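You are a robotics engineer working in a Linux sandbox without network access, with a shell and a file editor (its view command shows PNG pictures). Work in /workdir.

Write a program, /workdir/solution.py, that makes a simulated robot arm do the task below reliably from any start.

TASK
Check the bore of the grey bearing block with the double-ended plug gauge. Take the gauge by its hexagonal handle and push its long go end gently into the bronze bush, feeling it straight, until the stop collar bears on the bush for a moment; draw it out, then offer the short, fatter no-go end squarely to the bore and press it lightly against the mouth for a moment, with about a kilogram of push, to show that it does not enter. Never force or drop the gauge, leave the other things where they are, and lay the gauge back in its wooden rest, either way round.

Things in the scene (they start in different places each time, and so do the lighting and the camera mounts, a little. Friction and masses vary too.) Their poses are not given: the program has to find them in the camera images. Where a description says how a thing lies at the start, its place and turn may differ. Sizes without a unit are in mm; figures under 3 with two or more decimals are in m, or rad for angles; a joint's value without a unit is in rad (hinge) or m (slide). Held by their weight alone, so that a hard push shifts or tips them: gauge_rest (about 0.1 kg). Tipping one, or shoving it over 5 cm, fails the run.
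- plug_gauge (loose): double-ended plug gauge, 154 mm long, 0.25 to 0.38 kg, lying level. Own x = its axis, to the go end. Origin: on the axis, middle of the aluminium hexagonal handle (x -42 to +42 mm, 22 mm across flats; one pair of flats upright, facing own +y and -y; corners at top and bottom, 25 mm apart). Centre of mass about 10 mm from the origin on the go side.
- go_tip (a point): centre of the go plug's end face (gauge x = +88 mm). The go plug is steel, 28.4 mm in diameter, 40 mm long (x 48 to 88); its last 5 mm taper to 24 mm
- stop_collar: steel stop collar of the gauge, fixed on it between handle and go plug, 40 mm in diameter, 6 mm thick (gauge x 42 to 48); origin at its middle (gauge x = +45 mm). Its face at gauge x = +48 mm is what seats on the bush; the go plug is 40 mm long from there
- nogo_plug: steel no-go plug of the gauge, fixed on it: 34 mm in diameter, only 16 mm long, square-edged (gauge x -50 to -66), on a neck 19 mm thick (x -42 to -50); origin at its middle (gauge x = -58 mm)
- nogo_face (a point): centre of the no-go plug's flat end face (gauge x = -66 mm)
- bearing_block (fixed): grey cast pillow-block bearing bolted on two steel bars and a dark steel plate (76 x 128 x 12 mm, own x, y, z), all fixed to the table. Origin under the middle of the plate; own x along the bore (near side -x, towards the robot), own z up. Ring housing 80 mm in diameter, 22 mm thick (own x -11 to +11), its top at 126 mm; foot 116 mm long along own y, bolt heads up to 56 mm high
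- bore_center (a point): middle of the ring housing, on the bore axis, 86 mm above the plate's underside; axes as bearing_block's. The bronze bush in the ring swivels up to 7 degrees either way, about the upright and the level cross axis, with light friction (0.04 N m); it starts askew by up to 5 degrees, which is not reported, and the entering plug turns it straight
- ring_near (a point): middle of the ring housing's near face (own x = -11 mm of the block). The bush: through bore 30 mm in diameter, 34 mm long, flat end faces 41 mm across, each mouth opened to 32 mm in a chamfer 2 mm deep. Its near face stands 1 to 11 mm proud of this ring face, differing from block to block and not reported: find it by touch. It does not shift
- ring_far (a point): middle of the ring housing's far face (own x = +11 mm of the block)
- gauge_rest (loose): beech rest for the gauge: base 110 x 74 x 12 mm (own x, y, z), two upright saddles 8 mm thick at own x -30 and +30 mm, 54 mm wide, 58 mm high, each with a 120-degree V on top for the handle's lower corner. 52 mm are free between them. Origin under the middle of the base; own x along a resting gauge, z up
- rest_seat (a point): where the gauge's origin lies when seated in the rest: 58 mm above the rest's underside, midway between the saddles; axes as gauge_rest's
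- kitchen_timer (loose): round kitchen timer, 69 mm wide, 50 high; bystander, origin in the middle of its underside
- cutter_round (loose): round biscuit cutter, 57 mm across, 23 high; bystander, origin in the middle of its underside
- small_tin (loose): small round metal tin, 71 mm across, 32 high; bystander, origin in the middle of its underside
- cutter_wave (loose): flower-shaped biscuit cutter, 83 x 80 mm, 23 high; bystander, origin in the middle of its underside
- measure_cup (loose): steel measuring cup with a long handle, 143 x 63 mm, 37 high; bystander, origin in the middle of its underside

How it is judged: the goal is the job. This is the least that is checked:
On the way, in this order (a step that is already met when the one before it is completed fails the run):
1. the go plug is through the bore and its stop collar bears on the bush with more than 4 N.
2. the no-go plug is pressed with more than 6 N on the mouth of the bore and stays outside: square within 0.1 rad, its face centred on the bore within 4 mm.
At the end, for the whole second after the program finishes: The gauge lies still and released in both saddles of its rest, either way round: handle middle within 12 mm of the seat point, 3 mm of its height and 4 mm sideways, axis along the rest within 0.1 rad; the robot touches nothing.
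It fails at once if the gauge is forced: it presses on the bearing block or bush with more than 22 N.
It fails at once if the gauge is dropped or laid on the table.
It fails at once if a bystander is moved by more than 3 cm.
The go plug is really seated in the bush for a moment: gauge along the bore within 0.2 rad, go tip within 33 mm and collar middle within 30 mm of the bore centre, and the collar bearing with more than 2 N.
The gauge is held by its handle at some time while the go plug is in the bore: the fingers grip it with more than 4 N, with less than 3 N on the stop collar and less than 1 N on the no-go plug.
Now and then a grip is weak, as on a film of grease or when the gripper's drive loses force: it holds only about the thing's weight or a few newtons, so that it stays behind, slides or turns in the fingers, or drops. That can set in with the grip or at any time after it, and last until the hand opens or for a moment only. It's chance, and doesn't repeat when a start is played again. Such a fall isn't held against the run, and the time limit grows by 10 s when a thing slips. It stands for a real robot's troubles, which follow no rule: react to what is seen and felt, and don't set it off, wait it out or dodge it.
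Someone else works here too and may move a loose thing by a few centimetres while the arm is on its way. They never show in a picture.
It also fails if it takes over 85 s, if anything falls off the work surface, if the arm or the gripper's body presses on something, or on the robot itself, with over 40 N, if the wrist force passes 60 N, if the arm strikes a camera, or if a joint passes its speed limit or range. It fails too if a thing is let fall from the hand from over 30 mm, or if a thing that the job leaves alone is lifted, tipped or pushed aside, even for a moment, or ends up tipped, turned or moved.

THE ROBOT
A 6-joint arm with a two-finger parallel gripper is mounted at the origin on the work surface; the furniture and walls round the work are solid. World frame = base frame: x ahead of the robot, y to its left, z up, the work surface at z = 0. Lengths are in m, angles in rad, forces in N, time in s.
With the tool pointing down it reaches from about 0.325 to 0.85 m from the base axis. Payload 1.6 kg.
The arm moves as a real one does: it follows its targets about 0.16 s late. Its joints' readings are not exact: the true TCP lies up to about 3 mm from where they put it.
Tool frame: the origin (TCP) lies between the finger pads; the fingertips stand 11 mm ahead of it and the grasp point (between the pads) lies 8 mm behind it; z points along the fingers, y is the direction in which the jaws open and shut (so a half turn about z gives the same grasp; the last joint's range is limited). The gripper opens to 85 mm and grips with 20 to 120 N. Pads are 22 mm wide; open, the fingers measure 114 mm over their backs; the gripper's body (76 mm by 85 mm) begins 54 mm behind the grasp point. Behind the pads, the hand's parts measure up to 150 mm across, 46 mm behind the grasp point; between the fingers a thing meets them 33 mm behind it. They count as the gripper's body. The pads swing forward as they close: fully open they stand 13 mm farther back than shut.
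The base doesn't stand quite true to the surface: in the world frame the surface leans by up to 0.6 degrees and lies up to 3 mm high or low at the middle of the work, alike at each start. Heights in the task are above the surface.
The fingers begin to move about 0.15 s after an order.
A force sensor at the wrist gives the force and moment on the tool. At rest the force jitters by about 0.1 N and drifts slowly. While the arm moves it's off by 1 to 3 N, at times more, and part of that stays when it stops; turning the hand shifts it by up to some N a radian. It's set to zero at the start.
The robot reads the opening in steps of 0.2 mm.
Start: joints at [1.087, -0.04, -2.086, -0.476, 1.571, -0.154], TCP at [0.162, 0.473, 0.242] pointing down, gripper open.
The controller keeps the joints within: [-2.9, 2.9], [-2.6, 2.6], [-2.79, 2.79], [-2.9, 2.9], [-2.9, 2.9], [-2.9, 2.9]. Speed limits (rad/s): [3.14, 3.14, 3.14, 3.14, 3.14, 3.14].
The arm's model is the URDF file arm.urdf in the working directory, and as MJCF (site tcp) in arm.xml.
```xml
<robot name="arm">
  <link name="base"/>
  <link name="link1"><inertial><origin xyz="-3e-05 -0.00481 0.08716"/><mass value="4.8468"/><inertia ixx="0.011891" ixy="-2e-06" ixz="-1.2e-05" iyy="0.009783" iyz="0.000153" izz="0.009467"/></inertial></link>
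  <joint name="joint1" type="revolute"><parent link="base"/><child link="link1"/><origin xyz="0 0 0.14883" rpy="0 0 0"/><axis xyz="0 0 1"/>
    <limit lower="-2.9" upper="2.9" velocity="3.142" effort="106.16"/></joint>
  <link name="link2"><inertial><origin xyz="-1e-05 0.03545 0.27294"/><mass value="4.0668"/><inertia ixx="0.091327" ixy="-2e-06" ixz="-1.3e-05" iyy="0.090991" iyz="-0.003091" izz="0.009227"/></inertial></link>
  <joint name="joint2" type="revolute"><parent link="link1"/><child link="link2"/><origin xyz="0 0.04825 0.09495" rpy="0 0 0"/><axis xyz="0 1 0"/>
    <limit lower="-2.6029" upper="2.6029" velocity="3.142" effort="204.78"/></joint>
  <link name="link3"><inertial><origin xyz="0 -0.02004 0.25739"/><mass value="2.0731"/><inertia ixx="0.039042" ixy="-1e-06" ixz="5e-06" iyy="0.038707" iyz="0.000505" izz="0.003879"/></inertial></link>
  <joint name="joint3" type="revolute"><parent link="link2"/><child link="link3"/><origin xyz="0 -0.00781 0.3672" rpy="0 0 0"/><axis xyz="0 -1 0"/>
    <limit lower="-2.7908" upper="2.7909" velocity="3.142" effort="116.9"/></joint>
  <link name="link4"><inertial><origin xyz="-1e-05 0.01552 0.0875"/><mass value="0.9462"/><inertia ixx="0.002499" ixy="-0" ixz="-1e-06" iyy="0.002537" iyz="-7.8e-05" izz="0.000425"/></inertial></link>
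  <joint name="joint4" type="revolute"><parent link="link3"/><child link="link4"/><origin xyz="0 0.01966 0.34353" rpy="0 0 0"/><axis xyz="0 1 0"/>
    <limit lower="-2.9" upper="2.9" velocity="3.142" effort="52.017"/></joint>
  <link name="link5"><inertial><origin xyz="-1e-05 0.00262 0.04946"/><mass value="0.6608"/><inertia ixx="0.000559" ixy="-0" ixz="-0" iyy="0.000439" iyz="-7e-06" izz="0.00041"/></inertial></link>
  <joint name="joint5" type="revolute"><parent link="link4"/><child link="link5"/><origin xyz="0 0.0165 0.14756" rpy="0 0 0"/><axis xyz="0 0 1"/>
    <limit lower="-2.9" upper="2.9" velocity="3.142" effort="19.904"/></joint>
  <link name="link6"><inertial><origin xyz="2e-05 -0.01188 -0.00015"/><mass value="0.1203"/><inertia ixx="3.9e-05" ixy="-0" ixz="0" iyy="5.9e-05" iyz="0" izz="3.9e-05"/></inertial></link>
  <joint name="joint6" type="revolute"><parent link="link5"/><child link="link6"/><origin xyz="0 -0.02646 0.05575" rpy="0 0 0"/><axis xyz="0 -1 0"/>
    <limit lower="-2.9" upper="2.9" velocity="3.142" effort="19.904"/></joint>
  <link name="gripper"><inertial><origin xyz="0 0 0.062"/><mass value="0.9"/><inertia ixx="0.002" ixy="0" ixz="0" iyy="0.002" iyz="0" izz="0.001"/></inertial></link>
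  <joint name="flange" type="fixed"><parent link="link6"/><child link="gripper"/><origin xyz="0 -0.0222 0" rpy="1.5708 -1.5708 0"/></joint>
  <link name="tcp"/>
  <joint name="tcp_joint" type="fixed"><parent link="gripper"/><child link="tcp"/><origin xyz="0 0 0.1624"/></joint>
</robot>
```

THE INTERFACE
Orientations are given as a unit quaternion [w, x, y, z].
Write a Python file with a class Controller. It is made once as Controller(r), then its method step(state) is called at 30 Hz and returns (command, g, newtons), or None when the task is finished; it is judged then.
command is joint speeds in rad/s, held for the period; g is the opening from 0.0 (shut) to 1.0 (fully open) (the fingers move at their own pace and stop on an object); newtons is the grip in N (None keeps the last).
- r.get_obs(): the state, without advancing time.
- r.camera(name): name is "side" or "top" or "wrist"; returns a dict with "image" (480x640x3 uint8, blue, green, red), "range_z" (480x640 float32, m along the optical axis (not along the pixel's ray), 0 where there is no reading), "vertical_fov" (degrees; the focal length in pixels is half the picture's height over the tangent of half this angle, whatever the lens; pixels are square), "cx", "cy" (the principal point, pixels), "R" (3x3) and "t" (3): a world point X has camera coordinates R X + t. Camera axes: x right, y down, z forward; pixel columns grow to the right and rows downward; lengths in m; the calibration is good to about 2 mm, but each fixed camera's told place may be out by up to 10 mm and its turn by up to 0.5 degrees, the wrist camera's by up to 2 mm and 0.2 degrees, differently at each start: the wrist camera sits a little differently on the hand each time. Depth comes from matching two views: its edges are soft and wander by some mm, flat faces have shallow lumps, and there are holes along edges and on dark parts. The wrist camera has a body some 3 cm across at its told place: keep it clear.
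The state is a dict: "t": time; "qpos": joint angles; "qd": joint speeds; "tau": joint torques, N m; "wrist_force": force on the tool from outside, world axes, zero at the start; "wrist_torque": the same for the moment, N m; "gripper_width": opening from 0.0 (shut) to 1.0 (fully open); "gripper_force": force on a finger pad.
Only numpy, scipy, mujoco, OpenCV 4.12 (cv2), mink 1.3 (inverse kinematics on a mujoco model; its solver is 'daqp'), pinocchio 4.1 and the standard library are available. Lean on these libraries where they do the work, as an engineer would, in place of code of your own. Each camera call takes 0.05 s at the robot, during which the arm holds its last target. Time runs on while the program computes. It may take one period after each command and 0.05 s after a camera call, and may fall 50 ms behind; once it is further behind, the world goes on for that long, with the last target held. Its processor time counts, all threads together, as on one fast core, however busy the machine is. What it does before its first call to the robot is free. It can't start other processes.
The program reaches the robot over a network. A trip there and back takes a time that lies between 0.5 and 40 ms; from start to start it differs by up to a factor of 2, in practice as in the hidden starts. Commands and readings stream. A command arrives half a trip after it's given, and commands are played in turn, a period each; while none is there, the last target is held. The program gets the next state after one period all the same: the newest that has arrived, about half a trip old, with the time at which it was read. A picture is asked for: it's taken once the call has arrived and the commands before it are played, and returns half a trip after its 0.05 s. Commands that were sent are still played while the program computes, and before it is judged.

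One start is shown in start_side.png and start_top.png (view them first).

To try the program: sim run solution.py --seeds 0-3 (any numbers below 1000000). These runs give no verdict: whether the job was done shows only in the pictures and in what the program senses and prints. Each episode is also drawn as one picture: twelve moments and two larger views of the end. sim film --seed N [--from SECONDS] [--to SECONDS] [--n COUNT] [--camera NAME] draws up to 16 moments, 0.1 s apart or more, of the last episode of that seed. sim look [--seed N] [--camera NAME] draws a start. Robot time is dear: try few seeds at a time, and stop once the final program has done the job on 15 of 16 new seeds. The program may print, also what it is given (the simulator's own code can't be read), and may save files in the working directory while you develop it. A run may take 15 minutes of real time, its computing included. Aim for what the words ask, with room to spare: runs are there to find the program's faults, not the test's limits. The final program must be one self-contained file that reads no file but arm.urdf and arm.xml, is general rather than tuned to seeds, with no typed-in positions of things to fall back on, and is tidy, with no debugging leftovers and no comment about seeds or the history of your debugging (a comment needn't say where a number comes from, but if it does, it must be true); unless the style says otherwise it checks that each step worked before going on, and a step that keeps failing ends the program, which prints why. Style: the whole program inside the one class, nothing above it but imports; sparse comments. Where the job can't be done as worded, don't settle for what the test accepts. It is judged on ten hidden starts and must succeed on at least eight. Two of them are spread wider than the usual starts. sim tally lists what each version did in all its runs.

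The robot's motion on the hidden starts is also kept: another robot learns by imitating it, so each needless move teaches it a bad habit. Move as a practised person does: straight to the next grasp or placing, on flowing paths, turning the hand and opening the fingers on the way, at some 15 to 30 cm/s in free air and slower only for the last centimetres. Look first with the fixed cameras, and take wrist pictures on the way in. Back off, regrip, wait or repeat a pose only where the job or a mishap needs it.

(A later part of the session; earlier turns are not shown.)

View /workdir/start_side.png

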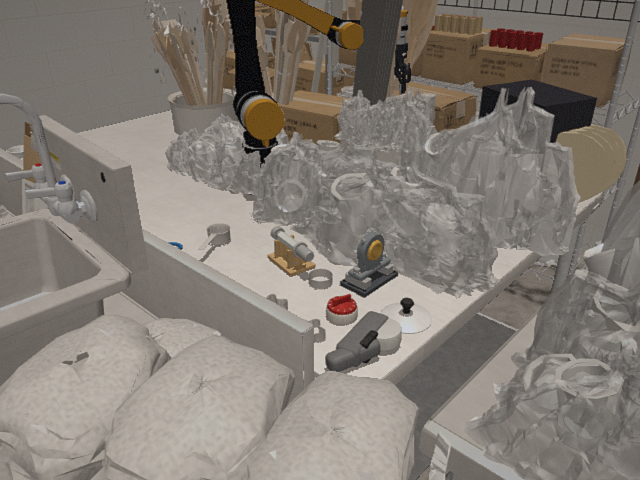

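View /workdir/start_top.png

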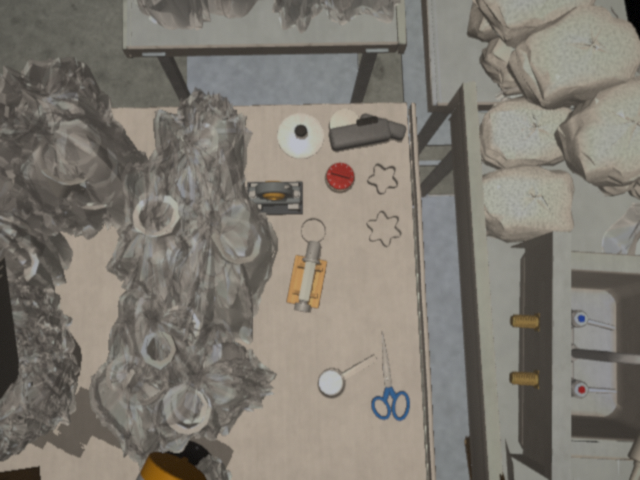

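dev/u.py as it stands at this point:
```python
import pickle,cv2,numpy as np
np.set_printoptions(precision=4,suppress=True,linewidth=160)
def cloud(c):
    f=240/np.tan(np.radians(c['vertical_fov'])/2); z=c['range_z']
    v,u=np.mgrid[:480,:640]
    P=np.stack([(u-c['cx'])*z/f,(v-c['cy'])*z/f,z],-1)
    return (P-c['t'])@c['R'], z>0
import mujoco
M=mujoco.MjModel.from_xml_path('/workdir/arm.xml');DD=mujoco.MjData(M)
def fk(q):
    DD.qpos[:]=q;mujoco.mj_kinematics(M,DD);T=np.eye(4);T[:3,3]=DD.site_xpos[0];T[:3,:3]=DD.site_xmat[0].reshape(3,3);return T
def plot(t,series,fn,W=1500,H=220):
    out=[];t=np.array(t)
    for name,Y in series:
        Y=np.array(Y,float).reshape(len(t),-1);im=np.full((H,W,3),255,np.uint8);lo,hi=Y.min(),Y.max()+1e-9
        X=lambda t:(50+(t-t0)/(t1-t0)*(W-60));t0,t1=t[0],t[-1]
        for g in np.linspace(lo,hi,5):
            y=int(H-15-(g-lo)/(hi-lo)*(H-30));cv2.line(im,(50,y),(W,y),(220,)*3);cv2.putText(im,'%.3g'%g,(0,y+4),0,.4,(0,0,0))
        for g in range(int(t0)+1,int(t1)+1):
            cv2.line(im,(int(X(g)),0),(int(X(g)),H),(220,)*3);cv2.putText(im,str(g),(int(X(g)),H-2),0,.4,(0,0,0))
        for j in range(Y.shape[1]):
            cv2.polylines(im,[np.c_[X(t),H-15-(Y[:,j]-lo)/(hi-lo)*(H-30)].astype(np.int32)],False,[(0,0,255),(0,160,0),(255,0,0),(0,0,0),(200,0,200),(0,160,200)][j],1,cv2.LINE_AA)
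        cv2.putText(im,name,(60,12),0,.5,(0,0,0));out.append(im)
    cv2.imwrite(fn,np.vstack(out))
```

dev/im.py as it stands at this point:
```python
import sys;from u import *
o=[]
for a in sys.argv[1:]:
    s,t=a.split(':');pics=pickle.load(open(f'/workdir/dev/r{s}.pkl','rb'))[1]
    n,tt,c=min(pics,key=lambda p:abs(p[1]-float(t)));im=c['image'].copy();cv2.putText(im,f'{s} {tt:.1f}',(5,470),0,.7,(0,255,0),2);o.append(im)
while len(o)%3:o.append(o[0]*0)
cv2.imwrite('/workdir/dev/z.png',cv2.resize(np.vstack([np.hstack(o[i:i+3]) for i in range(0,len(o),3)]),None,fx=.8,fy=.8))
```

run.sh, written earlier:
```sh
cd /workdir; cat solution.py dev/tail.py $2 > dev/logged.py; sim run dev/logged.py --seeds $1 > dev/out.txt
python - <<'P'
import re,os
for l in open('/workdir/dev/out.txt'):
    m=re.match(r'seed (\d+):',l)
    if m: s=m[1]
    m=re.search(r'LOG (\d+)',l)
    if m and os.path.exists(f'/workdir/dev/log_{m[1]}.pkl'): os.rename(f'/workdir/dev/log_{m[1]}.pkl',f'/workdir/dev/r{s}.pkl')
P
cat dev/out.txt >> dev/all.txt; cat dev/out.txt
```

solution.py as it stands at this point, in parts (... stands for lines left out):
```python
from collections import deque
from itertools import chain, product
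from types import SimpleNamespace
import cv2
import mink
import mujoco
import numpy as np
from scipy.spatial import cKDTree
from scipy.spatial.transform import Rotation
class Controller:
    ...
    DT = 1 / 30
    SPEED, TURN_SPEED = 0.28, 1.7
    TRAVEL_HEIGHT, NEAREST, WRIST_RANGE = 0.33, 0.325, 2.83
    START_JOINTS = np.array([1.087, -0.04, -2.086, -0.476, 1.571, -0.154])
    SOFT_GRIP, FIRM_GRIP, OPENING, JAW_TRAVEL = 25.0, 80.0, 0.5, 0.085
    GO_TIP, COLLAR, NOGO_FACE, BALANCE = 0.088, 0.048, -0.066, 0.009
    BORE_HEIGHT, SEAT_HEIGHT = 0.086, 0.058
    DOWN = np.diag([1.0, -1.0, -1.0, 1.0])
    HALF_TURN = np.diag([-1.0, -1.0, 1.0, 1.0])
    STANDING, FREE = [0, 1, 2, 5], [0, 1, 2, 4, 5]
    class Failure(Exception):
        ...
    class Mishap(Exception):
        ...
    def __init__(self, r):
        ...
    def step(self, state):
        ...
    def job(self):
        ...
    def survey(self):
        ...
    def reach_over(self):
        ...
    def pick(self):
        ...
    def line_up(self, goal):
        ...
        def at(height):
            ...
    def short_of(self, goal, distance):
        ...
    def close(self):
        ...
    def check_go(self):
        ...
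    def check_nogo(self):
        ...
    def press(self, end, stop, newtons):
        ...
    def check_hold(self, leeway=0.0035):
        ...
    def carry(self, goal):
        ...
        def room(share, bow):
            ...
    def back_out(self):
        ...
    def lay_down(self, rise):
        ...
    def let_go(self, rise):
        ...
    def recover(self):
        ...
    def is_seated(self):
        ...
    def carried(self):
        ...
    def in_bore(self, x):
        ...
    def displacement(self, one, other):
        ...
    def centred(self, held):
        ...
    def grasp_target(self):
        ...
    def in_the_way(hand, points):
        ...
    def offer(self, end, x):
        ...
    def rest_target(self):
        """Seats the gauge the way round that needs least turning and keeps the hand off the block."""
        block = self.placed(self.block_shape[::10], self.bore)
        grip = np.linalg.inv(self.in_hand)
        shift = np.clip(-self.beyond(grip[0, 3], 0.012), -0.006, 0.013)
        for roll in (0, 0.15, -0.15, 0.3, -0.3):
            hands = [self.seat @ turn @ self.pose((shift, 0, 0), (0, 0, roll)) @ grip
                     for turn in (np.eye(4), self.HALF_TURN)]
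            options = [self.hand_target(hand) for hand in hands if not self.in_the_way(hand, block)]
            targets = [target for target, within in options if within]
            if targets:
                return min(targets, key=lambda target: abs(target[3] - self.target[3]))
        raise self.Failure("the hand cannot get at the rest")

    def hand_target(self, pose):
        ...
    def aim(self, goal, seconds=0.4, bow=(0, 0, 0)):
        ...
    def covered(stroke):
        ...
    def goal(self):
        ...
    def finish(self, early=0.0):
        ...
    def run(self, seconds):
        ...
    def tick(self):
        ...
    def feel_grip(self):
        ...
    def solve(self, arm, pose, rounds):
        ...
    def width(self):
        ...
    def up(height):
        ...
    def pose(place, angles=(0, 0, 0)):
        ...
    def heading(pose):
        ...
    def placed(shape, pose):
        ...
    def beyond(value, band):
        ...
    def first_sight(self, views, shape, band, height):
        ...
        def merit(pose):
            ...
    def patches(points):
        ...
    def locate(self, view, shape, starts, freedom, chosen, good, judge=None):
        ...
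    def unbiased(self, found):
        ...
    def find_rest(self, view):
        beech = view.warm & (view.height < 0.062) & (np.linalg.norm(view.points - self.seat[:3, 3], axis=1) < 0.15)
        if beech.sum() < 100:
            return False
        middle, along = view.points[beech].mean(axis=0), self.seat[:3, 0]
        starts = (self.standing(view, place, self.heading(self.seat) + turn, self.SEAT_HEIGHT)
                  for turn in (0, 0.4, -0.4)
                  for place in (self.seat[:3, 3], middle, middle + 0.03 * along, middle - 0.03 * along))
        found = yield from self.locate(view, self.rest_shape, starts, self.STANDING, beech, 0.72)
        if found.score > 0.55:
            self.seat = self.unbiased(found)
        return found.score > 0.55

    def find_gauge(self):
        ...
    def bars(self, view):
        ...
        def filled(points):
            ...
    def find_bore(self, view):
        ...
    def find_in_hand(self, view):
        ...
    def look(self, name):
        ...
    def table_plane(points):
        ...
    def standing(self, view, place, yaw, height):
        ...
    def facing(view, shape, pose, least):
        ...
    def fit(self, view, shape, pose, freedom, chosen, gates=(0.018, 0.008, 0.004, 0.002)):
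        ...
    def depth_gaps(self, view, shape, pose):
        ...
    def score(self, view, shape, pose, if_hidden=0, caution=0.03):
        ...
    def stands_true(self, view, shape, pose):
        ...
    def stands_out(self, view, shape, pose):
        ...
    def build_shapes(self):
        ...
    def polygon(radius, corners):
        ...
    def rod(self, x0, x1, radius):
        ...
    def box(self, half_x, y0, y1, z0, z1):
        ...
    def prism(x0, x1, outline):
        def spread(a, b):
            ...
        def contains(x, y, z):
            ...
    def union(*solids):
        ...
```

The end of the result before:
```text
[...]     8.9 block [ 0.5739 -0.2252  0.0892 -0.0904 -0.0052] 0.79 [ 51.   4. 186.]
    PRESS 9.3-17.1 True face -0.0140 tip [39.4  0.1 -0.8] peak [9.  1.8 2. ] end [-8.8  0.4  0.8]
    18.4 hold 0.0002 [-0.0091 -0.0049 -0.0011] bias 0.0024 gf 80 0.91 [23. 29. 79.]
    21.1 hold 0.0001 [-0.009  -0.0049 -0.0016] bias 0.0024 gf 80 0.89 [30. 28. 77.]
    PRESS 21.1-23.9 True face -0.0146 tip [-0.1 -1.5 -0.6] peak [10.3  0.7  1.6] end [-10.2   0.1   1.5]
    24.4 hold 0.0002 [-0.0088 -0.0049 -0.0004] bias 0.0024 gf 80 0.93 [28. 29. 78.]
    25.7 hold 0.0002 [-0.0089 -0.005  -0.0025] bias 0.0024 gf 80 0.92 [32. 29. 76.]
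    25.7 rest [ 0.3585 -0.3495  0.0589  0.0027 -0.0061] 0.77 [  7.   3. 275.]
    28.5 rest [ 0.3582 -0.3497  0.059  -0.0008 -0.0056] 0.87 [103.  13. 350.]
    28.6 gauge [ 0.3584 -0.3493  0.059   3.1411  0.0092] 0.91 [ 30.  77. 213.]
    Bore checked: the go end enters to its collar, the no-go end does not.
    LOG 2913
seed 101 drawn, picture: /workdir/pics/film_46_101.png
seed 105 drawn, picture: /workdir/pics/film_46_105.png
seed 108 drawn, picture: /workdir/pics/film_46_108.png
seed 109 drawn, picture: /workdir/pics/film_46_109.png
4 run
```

```bash
cd /workdir; cat > dev/t6.py <<'E'
import sys,time,glob;sys.path[:0]=['.','dev']
from u import *
from solution import Controller
class R:
    def camera(s,n): return s.d[n]
r=R();c=Controller(r);c.tick=lambda:iter(());rng=np.random.default_rng(0);tot=np.zeros(3)
for f in sorted(glob.glob('dev/r*.pkl')):
  log,pics=pickle.load(open(f,'rb'));c.mount=None
  if log[-1][0]['t']<26: continue
  r.d={p[0]:p[2] for p in pics[:3]};c.program=c.survey();c.step(log[0][0]);c.step(log[0][0]);S0=c.seat
  V=[]
  for k in (4,3,-1,-2,-3): r.d={'wrist':pics[k][2]};V.append(c.look('wrist'))
  list(c.find_rest(V[0]));A=c.seat;list(c.find_rest(V[2]));B=c.seat
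  print(f,'moved %.0f %.0f'%(1e3*np.linalg.norm((A-S0)[:2,3]),1e3*np.linalg.norm((A-B)[:2,3])),end=' ')
  for j,(v,T) in enumerate(((V[1],A),(V[3],B),(V[4],B))):
    E=[]
    for i in range(9):
      a=i*np.pi/4;c.seat=T@c.pose(np.array([np.cos(a),np.sin(a),0])*rng.uniform(.015,.04)*(i>0),(rng.uniform(-.15,.15)*(i>0),0,0))
      g=c.find_rest(v)
      try:
        while 1: next(g)
      except StopIteration as e: ok=e.value
      D=np.linalg.inv(T)@c.seat
      if ok:E.append(abs(np.r_[D[:2,3]*1e3,D[1,0]*50]))
    E=np.array(E).reshape(-1,3);tot[j]+=(E.max(1,initial=0)>3.5).sum();print('|',len(E),'bad',(E.max(1,initial=0)>3.5).sum(),E.max(0,initial=0).round(1),end=' ')
  print()
print(tot)
E
OMP_NUM_THREADS=1 python dev/t6.py; python dev/im.py 108:25.5 101:26 109:25.6
```

View /workdir/dev/z.png

```text
dev/r0.pkl moved 3 2 | 9 bad 0 [0.8 2.  1.3] | 9 bad 1 [1.4 3.  4.6] | 9 bad 0 [0.8 2.1 1.6] 
dev/r10.pkl moved 1 3 | 9 bad 0 [0.3 0.5 1.2] | 6 bad 1 [2.  2.8 5.1] | 9 bad 0 [0.2 1.2 1.3] 
dev/r100.pkl moved 14 3 | 9 bad 0 [0.8 2.8 2.8] | 9 bad 1 [2.7 3.6 4.9] | 9 bad 0 [1.  0.9 1.3] 
dev/r101.pkl moved 7 3 | 9 bad 0 [3.4 3.4 2. ] | 9 bad 0 [0.3 0.7 0.7] | 9 bad 1 [1.9 8.6 0.7] 
dev/r102.pkl moved 9 3 | 9 bad 0 [0.4 0.4 1. ] | 9 bad 0 [0.3 0.6 0.5] | 9 bad 0 [1.  3.1 0.7] 
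dev/r103.pkl moved 18 4 | 9 bad 0 [1.4 0.9 1.1] | 8 bad 0 [1.7 2.5 3.2] | 9 bad 0 [1.  0.1 0.6] 
dev/r104.pkl moved 9 2 | 9 bad 0 [0.2 0.7 0.3] | 9 bad 2 [7.3 3.  5.1] | 9 bad 1 [5.4 1.8 2.7] 
dev/r105.pkl moved 2 3 | 9 bad 0 [0.9 0.2 0.2] | 9 bad 0 [1.  1.5 1.3] | 9 bad 3 [0.3 5.9 1.6] 
dev/r106.pkl moved 6 1 | 9 bad 1 [3.6 2.9 0.8] | 5 bad 0 [0.8 1.4 2.4] | 9 bad 0 [1.8 0.5 1. ] 
dev/r107.pkl moved 7 1 | 9 bad 0 [0.6 1.8 0.5] | 7 bad 1 [1.9 1.6 5.1] | 9 bad 0 [0.6 0.6 1.1] 
dev/r108.pkl moved 12 3 | 9 bad 0 [0.5 2.4 0.1] | 6 bad 1 [7.9 1.5 2. ] | 9 bad 0 [0.6 0.5 1. ] 
dev/r109.pkl moved 6 2 | 9 bad 0 [0.1 0.2 0.4] | 9 bad 0 [0.4 1.3 0.2] | 9 bad 2 [4.2 7.3 6.5] 
dev/r11.pkl moved 8 4 | 9 bad 0 [0.1 0.3 0.5] | 9 bad 0 [0.1 0.5 0.3] | 9 bad 1 [1.6 2.6 3.5] 
dev/r14.pkl moved 11 3 | 9 bad 0 [0.5 1.3 0.7] | 9 bad 3 [1.9 4.9 6. ] | 9 bad 0 [1.3 0.5 0.6] 
dev/r16.pkl moved 6 3 | 9 bad 0 [3.2 0.7 1.2] | 9 bad 0 [0.4 1.1 1.2] | 9 bad 7 [24.8  7.8  7. ] 
dev/r18.pkl moved 8 1 | 9 bad 0 [2.4 0.5 1.2] | 9 bad 0 [1.  1.1 1.1] | 9 bad 3 [27.3  9.6  6.9] 
dev/r21.pkl moved 5 1 | 9 bad 0 [0.2 2.  1. ] | 9 bad 0 [1.5 0.8 1.6] | 9 bad 5 [ 9.4 14.2  6. ] 
dev/r23.pkl moved 7 2 | 9 bad 1 [4.1 3.4 3.3] | 8 bad 3 [5.4 5.  2.7] | 9 bad 1 [32.5  3.1  4.8] 
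dev/r28.pkl moved 10 3 | 9 bad 0 [0.2 0.1 0.1] | 9 bad 0 [1.1 2.2 1.7] | 3 bad 3 [ 2.8 28.6 15. ] 
dev/r29.pkl moved 6 1 | 9 bad 0 [1.8 2.2 0.5] | 9 bad 0 [0.3 0.2 0.6] | 9 bad 1 [ 2.7 16.6  0.7] 
dev/r4.pkl moved 7 0 | 9 bad 0 [0.5 0.9 0.5] | 9 bad 0 [0.7 1.1 1.8] | 9 bad 0 [0.6 1.4 0.6] 
dev/r41.pkl moved 9 2 | 9 bad 0 [1.1 1.  0.5] | 8 bad 2 [7.5 1.8 4.3] | 9 bad 7 [0.4 0.9 4. ] 
dev/r5.pkl moved 8 4 | 9 bad 0 [1.1 2.4 0.9] | 9 bad 0 [0.6 1.5 2.3] | 9 bad 1 [1.  5.5 2.1] 
dev/r6.pkl moved 11 2 | 9 bad 0 [0.7 1.2 0.7] | 7 bad 1 [5.4 2.7 3. ] | 9 bad 0 [1.  0.1 0.6] 
dev/r7.pkl moved 2 2 | 9 bad 0 [0.8 0.6 1.5] | 9 bad 0 [2.  0.8 1.7] | 9 bad 2 [1.6 9.1 0.7] 
[ 2. 16. 38.]
```

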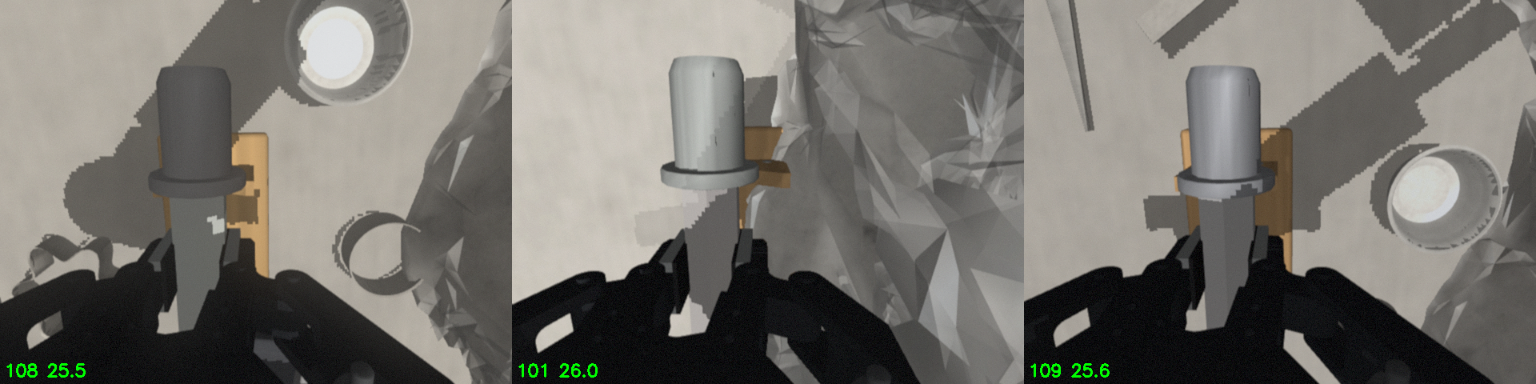

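```bash
cd /workdir; cp dev/ed.py dev/edit16.py; cat >> dev/edit16.py <<'EOF'
rep("self.beyond(grip[0, 3], 0.012)","self.beyond(grip[0, 3], 0.007)")
rep('''        if found.score > 0.55:
            self.seat''','''        if self.displacement(found.pose, self.seat) > 0.008:
            found = yield from self.locate(view, self.rest_shape, [found.pose], self.STANDING, beech, 0.72)
        if found.score > 0.55:
            self.seat''')
open('/workdir/solution.py','w').write(s)
EOF
python dev/edit16.py; OMP_NUM_THREADS=1 python dev/t6.py | tail -1
cat > dev/inj2.py <<'E'
B2=Controller
class Controller(B2):
    weak=0
    def reach_over(s):
        s.seat=s.gauge=s.seat@s.pose((.025,-.025,0),(.1,0,0)); yield from super().reach_over()
    def check_nogo(s):
        yield from super().check_nogo(); s.seat=s.seat@s.pose((-.02,-.025,0),(-.1,0,0))
    def step(s,st):
        c=super().step(st)
        if c and s.weak==0 and s.in_hand is not None and s.in_bore(s.GO_TIP)[0]>.005: s.weak=1; print('INJECT weak')
        if c and s.weak==1:
            if c[1]>.2: s.weak=2
            return c[0],c[1],20.
        return c
E
bash dev/run.sh 110-111 dev/inj2.py | grep -v hold
```

```text
[ 0.  2. 16.]
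seed 110: ran (30.52 s, 0.5 s of it while the program computed)
  peaks (forces smoothed over 0.04 s; joint_speed as a share of its limit): {'wrist_N': 10.35, 'joint_speed': 0.53}
  printed:
    4.7 rest [ 0.4558 -0.2441  0.0605  0.146  -0.0076] 0.87 [ 29.   9. 134.]
    4.7 rest [ 0.4558 -0.2441  0.0605  0.146  -0.0076] 0.87 [ 29.   9. 134.]
    4.8 gauge [ 0.4524 -0.2436  0.0604  0.1376 -0.0065] 0.85 [ 21.  68. 140.]
    4.8 block [ 0.6063 -0.3369  0.0889  0.0155 -0.0066] 0.86 [ 17.  43. 108.]
    5.9 rest [ 0.4566 -0.2434  0.0606  0.1379 -0.0083] 0.91 [ 96.  12. 354.]
    5.9 gauge [ 0.4529 -0.2436  0.0606  0.1343 -0.005 ] 0.90 [ 28.  92. 212.]
    8.7 block [ 0.6055 -0.3364  0.0893  0.0155 -0.0076] 0.75 [139.   4. 169.]
    INJECT weak
    PRESS 9.2-16.8 True face -0.0173 tip [40.  -0.6 -0.6] peak [9.1 1.3 1.9] end [-9.   0.5  1.7]
    PRESS 20.8-24.3 True face -0.0173 tip [ 3.2 -1.7 -0.2] peak [10.3  0.8  2.8] end [-10.2   0.7   2.7]
    25.8 rest [ 0.4585 -0.2414  0.0606  0.1385 -0.0056] 0.92 [142.  10. 317.]
    25.9 rest [ 0.4585 -0.2414  0.0606  0.1385 -0.0056] 0.92 [142.  10. 317.]
    26.4 rest [ 0.459  -0.242   0.0606  0.1327 -0.0061] 0.84 [  9.   3. 291.]
    29.2 rest [ 0.4592 -0.2422  0.0606  0.143  -0.0066] 0.87 [ 91.  14. 311.]
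    29.2 gauge [ 0.4604 -0.2419  0.0605 -3.0069  0.0062] 0.90 [ 29.  95. 195.]
    Bore checked: the go end enters to its collar, the no-go end does not.
    LOG 3028
seed 111: ran (31.16 s, 0.5 s of it while the program computed)
  peaks (forces smoothed over 0.04 s; joint_speed as a share of its limit): {'wrist_N': 10.36, 'joint_speed': 0.53}
  printed:
    5.1 rest [ 0.3899 -0.3485  0.0588 -0.2429 -0.0051] 0.82 [ 35.   9. 138.]
    5.2 rest [ 0.3899 -0.3485  0.0588 -0.2429 -0.0051] 0.82 [ 35.   9. 138.]
    5.2 gauge [ 0.39   -0.3489  0.0587 -0.2296 -0.0022] 0.86 [ 18.  65. 160.]
    5.2 block [ 0.5506 -0.2254  0.0893 -0.1546 -0.006 ] 0.89 [22. 51. 99.]
    6.3 rest [ 0.3899 -0.3488  0.0589 -0.2256 -0.0057] 0.87 [130.  14. 369.]
    6.3 gauge [ 0.3899 -0.3491  0.0589 -0.2244 -0.0039] 0.89 [ 29.  86. 210.]
    9.4 block [ 0.5526 -0.2255  0.0888 -0.1656 -0.0057] 0.74 [20.  4. 99.]
    INJECT weak
    PRESS 9.8-17.4 True face -0.0167 tip [39.8 -0.7 -0.6] peak [9.5 3.1 1.7] end [-9.2 -0.6  1.3]
    PRESS 21.4-24.5 True face -0.0169 tip [ 2.1 -0.8 -0.6] peak [10.7  1.1  1.3] end [-10.5   0.1   1.1]
    26.4 rest [ 0.3915 -0.3493  0.0588 -0.2302 -0.0022] 0.87 [ 60.   8. 341.]
    26.5 rest [ 0.3918 -0.3477  0.0588 -0.2319 -0.0022] 0.86 [ 74.   8. 368.]
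    27.0 rest [ 0.3915 -0.348   0.0589 -0.2269 -0.0023] 0.87 [  7.   3. 324.]
    29.8 rest [ 0.3921 -0.3484  0.0588 -0.2225 -0.0028] 0.87 [109.  10. 335.]
    29.9 gauge [ 0.393  -0.3486  0.0588  2.9137  0.0037] 0.91 [ 31.  85. 198.]
    Bore checked: the go end enters to its collar, the no-go end does not.
    LOG 3029
seed 110 drawn, picture: /workdir/pics/film_48_110.png
seed 111 drawn, picture: /workdir/pics/film_48_111.png
2 run
```

```bash
cd /workdir; cat > dev/inj3.py <<'E'
B2=Controller
class Controller(B2):
    weak=0
    def step(s,st):
        if s.weak==1: st=dict(st,gripper_force=40.)
        c=super().step(st)
        if c and s.weak==0 and s.in_hand is not None and s.in_bore(s.GO_TIP)[0]>.005 and abs(s.in_bore(0)[1])<.005: s.weak=1; print('INJECT weak')
        if c and s.weak==1 and c[1]>.2: s.weak=2
        return c
E
F='seed .*:.*\(|peaks|PRESS|Mishap|Stopped|Bore|Error|INJ'
bash dev/run.sh 112 dev/inj3.py | grep -E "$F"; md5sum solution.py; bash dev/run.sh 200-215 | grep -E "$F" | sed 's/(forces smoothed.*limit)//; s/: the go end enters.*//'; cp dev/out.txt dev/final.txt
```

```text
seed 112: ran (63.54 s, 0.61 s of it while the program computed)
  peaks (forces smoothed over 0.04 s; joint_speed as a share of its limit): {'wrist_N': 10.3, 'joint_speed': 0.54}
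    INJECT weak
    Mishap at 14.0 s: the grip has gone weak
    PRESS 22.9-32.4 False face -0.0121 tip [46.1 -0.8  0.2] peak [5.  3.9 1.7] end [-3.3 -0.3  1.1]
    Mishap at 33.9 s: the gauge has moved in the fingers
    PRESS 42.3-50.6 True face -0.0124 tip [40.5 -0.4 -0.9] peak [10.1  2.7  3.9] end [-9.8 -1.4  3.8]
    PRESS 54.6-57.4 True face -0.0119 tip [ 0.2 -0.2 -0.8] peak [10.4  1.1  2.4] end [-10.3   0.5   2.2]
    Bore checked: the go end enters to its collar, the no-go end does not.
6c571097e32a978e696a5f39edf7dc59  solution.py
seed 200: ran (29.37 s, 0.41 s of it while the program computed)
  peaks : {'wrist_N': 10.0, 'joint_speed': 0.53}
    PRESS 8.7-17.0 True face -0.0142 tip [40.5 -1.4 -0.7] peak [9.6 4.5 2.5] end [-9.4 -0.3  1.6]
    PRESS 21.0-23.7 True face -0.0137 tip [ 0.1 -1.2 -0.4] peak [10.2  1.6  1.9] end [-10.    1.    1.9]
    Bore checked
seed 201: ran (28.5 s, 0.35 s of it while the program computed)
  peaks : {'wrist_N': 10.51, 'joint_speed': 0.54}
    PRESS 8.9-16.0 True face -0.0192 tip [40.  -0.1 -0.6] peak [9.1 1.2 1.6] end [-9.   0.   1.5]
    PRESS 20.0-22.9 True face -0.0192 tip [ 1.  -1.3 -0.2] peak [11.1  0.9  2.3] end [-10.9  -0.1   2.1]
    Bore checked
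seed 202: ran (30.38 s, 0.52 s of it while the program computed)
  peaks : {'wrist_N': 10.91, 'joint_speed': 0.53}
    PRESS 9.1-17.5 True face -0.0159 tip [41.8 -0.1 -0.4] peak [9.  0.9 1.7] end [-8.7  0.4  1.4]
    PRESS 21.5-24.7 True face -0.0141 tip [ 2.1 -0.9 -0. ] peak [11.2  0.9  2.3] end [-11.1  -0.2   2.1]
    Bore checked
seed 203: ran (26.79 s, 0.47 s of it while the program computed)
  peaks : {'wrist_N': 10.53, 'joint_speed': 0.54}
    PRESS 8.9-15.9 True face -0.0199 tip [39.9  0.2 -0.8] peak [9.1 1.2 1.6] end [-9.   1.   1.4]
    PRESS 19.9-23.0 True face -0.0200 tip [ 1.9 -1.6 -0.5] peak [10.9  1.2  1.8] end [-10.6   0.8   1.7]
    Stopped: the rest is not to be seen
seed 204: ran (30.22 s, 0.5 s of it while the program computed)
  peaks : {'wrist_N': 10.25, 'joint_speed': 0.53}
    PRESS 8.9-17.4 True face -0.0136 tip [40.7 -0.6 -0.8] peak [8.7 2.5 2.4] end [-8.5  0.9  0.6]
    PRESS 21.4-24.5 True face -0.0129 tip [ 1.3 -1.4 -0.5] peak [10.5  1.1  2. ] end [-10.4   0.5   1.8]
    Bore checked
seed 205: ran (28.97 s, 0.57 s of it while the program computed)
  peaks : {'wrist_N': 10.59, 'joint_speed': 0.53}
    PRESS 8.9-17.1 True face -0.0129 tip [39.7 -0.9 -0.5] peak [10.2  0.9  2.5] end [-10.    0.5   2.4]
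    PRESS 21.1-23.4 True face -0.0132 tip [-2.2 -1.7 -0.5] peak [10.5  0.7  2.2] end [-10.4   0.6   2. ]
    Bore checked
seed 206: ran (29.68 s, 0.47 s of it while the program computed)
  peaks : {'wrist_N': 9.98, 'joint_speed': 0.53}
    PRESS 9.0-17.4 True face -0.0129 tip [39.9 -0.8 -0.9] peak [8.7 3.  2.8] end [-8.6  1.   1.7]
    PRESS 21.5-24.0 True face -0.0131 tip [-0.6 -1.1 -0.4] peak [10.3  1.1  1.5] end [-10.1   0.8   1.3]
    Bore checked
seed 207: ran (27.99 s, 0.45 s of it while the program computed)
  peaks : {'wrist_N': 10.55, 'joint_speed': 0.54}
    PRESS 9.0-16.0 True face -0.0209 tip [39.9 -0.6 -0.8] peak [9.1 2.2 2.2] end [-9.   0.7  2. ]
    PRESS 20.0-22.3 True face -0.0210 tip [-2.4 -1.3 -0.3] peak [10.9  0.6  2.1] end [-10.7   0.1   2. ]
    Bore checked
seed 208: ran (31.27 s, 0.46 s of it while the program computed)
  peaks : {'wrist_N': 10.32, 'joint_speed': 0.54}
    PRESS 9.2-18.6 True face -0.0220 tip [45.6 -0.  -1.1] peak [7.8 2.6 1.8] end [-7.7  1.8  1.6]
    PRESS 22.6-25.2 True face -0.0164 tip [-0.5 -1.4 -0.1] peak [10.7  0.8  1.9] end [-10.6   0.6   1.8]
    Bore checked
seed 209: ran (30.42 s, 0.41 s of it while the program computed)
  peaks : {'wrist_N': 10.4, 'joint_speed': 0.54}
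    PRESS 9.2-17.7 True face -0.0132 tip [40.6 -0.9 -0.8] peak [8.8 3.6 1.7] end [-8.6  0.2  1.5]
    PRESS 21.7-24.6 True face -0.0125 tip [ 1.1  0.1 -0.7] peak [10.4  0.8  2.5] end [-10.1   0.7   2.3]
    Bore checked
seed 210: ran (30.34 s, 0.55 s of it while the program computed)
  peaks : {'wrist_N': 10.55, 'joint_speed': 0.53}
    PRESS 8.9-17.2 True face -0.0157 tip [40.7 -0.6 -0.4] peak [8.7 3.2 1.9] end [-8.6  0.7  1.3]
    PRESS 21.2-24.6 True face -0.0150 tip [ 3.5 -1.5 -0.3] peak [10.9  1.2  1.7] end [-10.8   1.1   1.6]
    Bore checked
seed 211: ran (28.43 s, 0.38 s of it while the program computed)
  peaks : {'wrist_N': 10.07, 'joint_speed': 0.53}
    PRESS 8.7-16.2 True face -0.0175 tip [39.8 -0.8 -0.7] peak [8.9 1.  1.8] end [-8.8  0.1  1.6]
    PRESS 20.2-22.8 True face -0.0177 tip [-0.9 -1.6 -0.2] peak [10.4  0.8  1.9] end [-10.2   0.4   1.8]
    Bore checked
seed 212: ran (30.24 s, 0.48 s of it while the program computed)
  peaks : {'wrist_N': 10.58, 'joint_speed': 0.53}
    PRESS 9.2-16.5 True face -0.0189 tip [39.8 -1.  -0.6] peak [8.8 2.7 2. ] end [-8.6  0.5  1.9]
    PRESS 20.5-24.2 True face -0.0191 tip [ 4.8 -1.   0. ] peak [10.4  1.2  2.2] end [-10.3  -0.8   2. ]
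    Bore checked
seed 213: ran (28.45 s, 0.43 s of it while the program computed)
  peaks : {'wrist_N': 10.06, 'joint_speed': 0.53}
    PRESS 8.8-15.6 True face -0.0220 tip [39.7 -0.5 -0.6] peak [8.7 0.9 1.6] end [-8.5  0.7  1.4]
    PRESS 19.6-22.8 True face -0.0223 tip [ 1.7 -1.2  0.3] peak [10.9  0.9  1.8] end [-10.8   0.    1.6]
    Bore checked
seed 214: ran (29.07 s, 0.6 s of it while the program computed)
  peaks : {'wrist_N': 9.72, 'joint_speed': 0.53}
    PRESS 9.1-16.7 True face -0.0166 tip [40.  -0.5 -0.7] peak [8.3 2.8 1. ] end [-8.1  1.1  0.8]
    PRESS 20.7-23.4 True face -0.0166 tip [-0.3 -1.2  0.3] peak [9.7 1.2 1.9] end [-9.5  1.1  1.8]
    Bore checked
seed 215: ran (30.05 s, 0.58 s of it while the program computed)
  peaks : {'wrist_N': 10.11, 'joint_speed': 0.53}
    PRESS 9.0-17.4 True face -0.0128 tip [39.8 -1.2 -0.4] peak [8.  4.  2.6] end [-7.9  1.6  2.5]
    PRESS 21.5-24.4 True face -0.0130 tip [ 0.3 -1.3  0.2] peak [9.5 0.9 2.1] end [-9.3  0.3  2. ]
    Bore checked
```

```bash
cd /workdir; grep -A28 '^seed 203: ran' dev/final.txt; python dev/im.py 203:5.5 203:7.4 203:19.8 203:23.5 203:24.4 203:25.6; ls pics/*_203.png
```

View /workdir/dev/z.png

```text
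seed 203: ran (26.79 s, 0.47 s of it while the program computed)
  peaks (forces smoothed over 0.04 s; joint_speed as a share of its limit): {'wrist_N': 10.53, 'joint_speed': 0.54}
  printed:
    4.4 rest [ 0.5244 -0.2128  0.0592  0.0039 -0.0069] 0.77 [20.  3. 90.]
    4.5 rest [ 0.5244 -0.2128  0.0592  0.0042 -0.0069] 0.77 [20.  3. 90.]
    4.5 gauge [ 0.5272 -0.211   0.0594 -0.0359  0.0007] 0.80 [ 8. 16. 37.]
    4.5 block [ 0.5611 -0.3455  0.0864 -0.1569 -0.0056] 0.89 [17. 33. 93.]
    5.3 rest [ 0.525  -0.2117  0.0591 -0.0241 -0.0067] 0.85 [ 52.   8. 242.]
    5.3 gauge [ 0.5268 -0.2115  0.0592 -0.0265 -0.0035] 0.93 [ 16.  54. 101.]
    7.2 hold 0.0004 [-0.0089 -0.0049 -0.0028] bias 0.0007 gf 80 0.93 [29. 25. 66.]
    8.4 hold 0.0001 [-0.009  -0.0049 -0.0041] bias 0.0009 gf 80 0.90 [27. 28. 76.]
    8.4 block [ 0.5605 -0.3454  0.0864 -0.1508 -0.0065] 0.75 [119.   9. 150.]
    PRESS 8.9-15.9 True face -0.0199 tip [39.9  0.2 -0.8] peak [9.1 1.2 1.6] end [-9.   1.   1.4]
    17.2 hold 0.0001 [-0.0089 -0.0049 -0.0039] bias 0.0008 gf 80 0.92 [25. 28. 77.]
    19.9 hold 0.0002 [-0.009  -0.0049 -0.0021] bias 0.0007 gf 80 0.89 [29. 29. 75.]
    PRESS 19.9-23.0 True face -0.0200 tip [ 1.9 -1.6 -0.5] peak [10.9  1.2  1.8] end [-10.6   0.8   1.7]
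    23.6 hold 0.0001 [-0.0089 -0.0048 -0.0017] bias 0.0007 gf 80 0.92 [30. 28. 74.]
    24.7 hold 0.0000 [-0.0089 -0.0048 -0.0017] bias 0.0006 gf 80 0.92 [32. 27. 75.]
    25.5 hold 0.0002 [-0.009  -0.0049 -0.0018] bias 0.0007 gf 80 0.92 [30. 29. 79.]
    Stopped: the rest is not to be seen
    LOG 3128
seed 204: ran (30.22 s, 0.5 s of it while the program computed)
  peaks (forces smoothed over 0.04 s; joint_speed as a share of its limit): {'wrist_N': 10.25, 'joint_speed': 0.53}
  printed:
    4.8 rest [ 0.4509 -0.2849  0.0601  0.2443 -0.0063] 0.86 [ 36.   4. 171.]
    4.8 rest [ 0.4509 -0.2849  0.0601  0.2443 -0.0063] 0.86 [ 36.   4. 171.]
    4.8 gauge [ 0.4479 -0.2858  0.0598  0.2183 -0.0028] 0.84 [ 17.  56. 147.]
    4.8 block [ 0.5756 -0.2019  0.0891  0.0204 -0.0044] 0.87 [ 18.  34. 101.]
    5.6 rest [ 0.4517 -0.2857  0.0597  0.2208 -0.0058] 0.88 [ 81.  11. 355.]
pics/film_65_203.png
```

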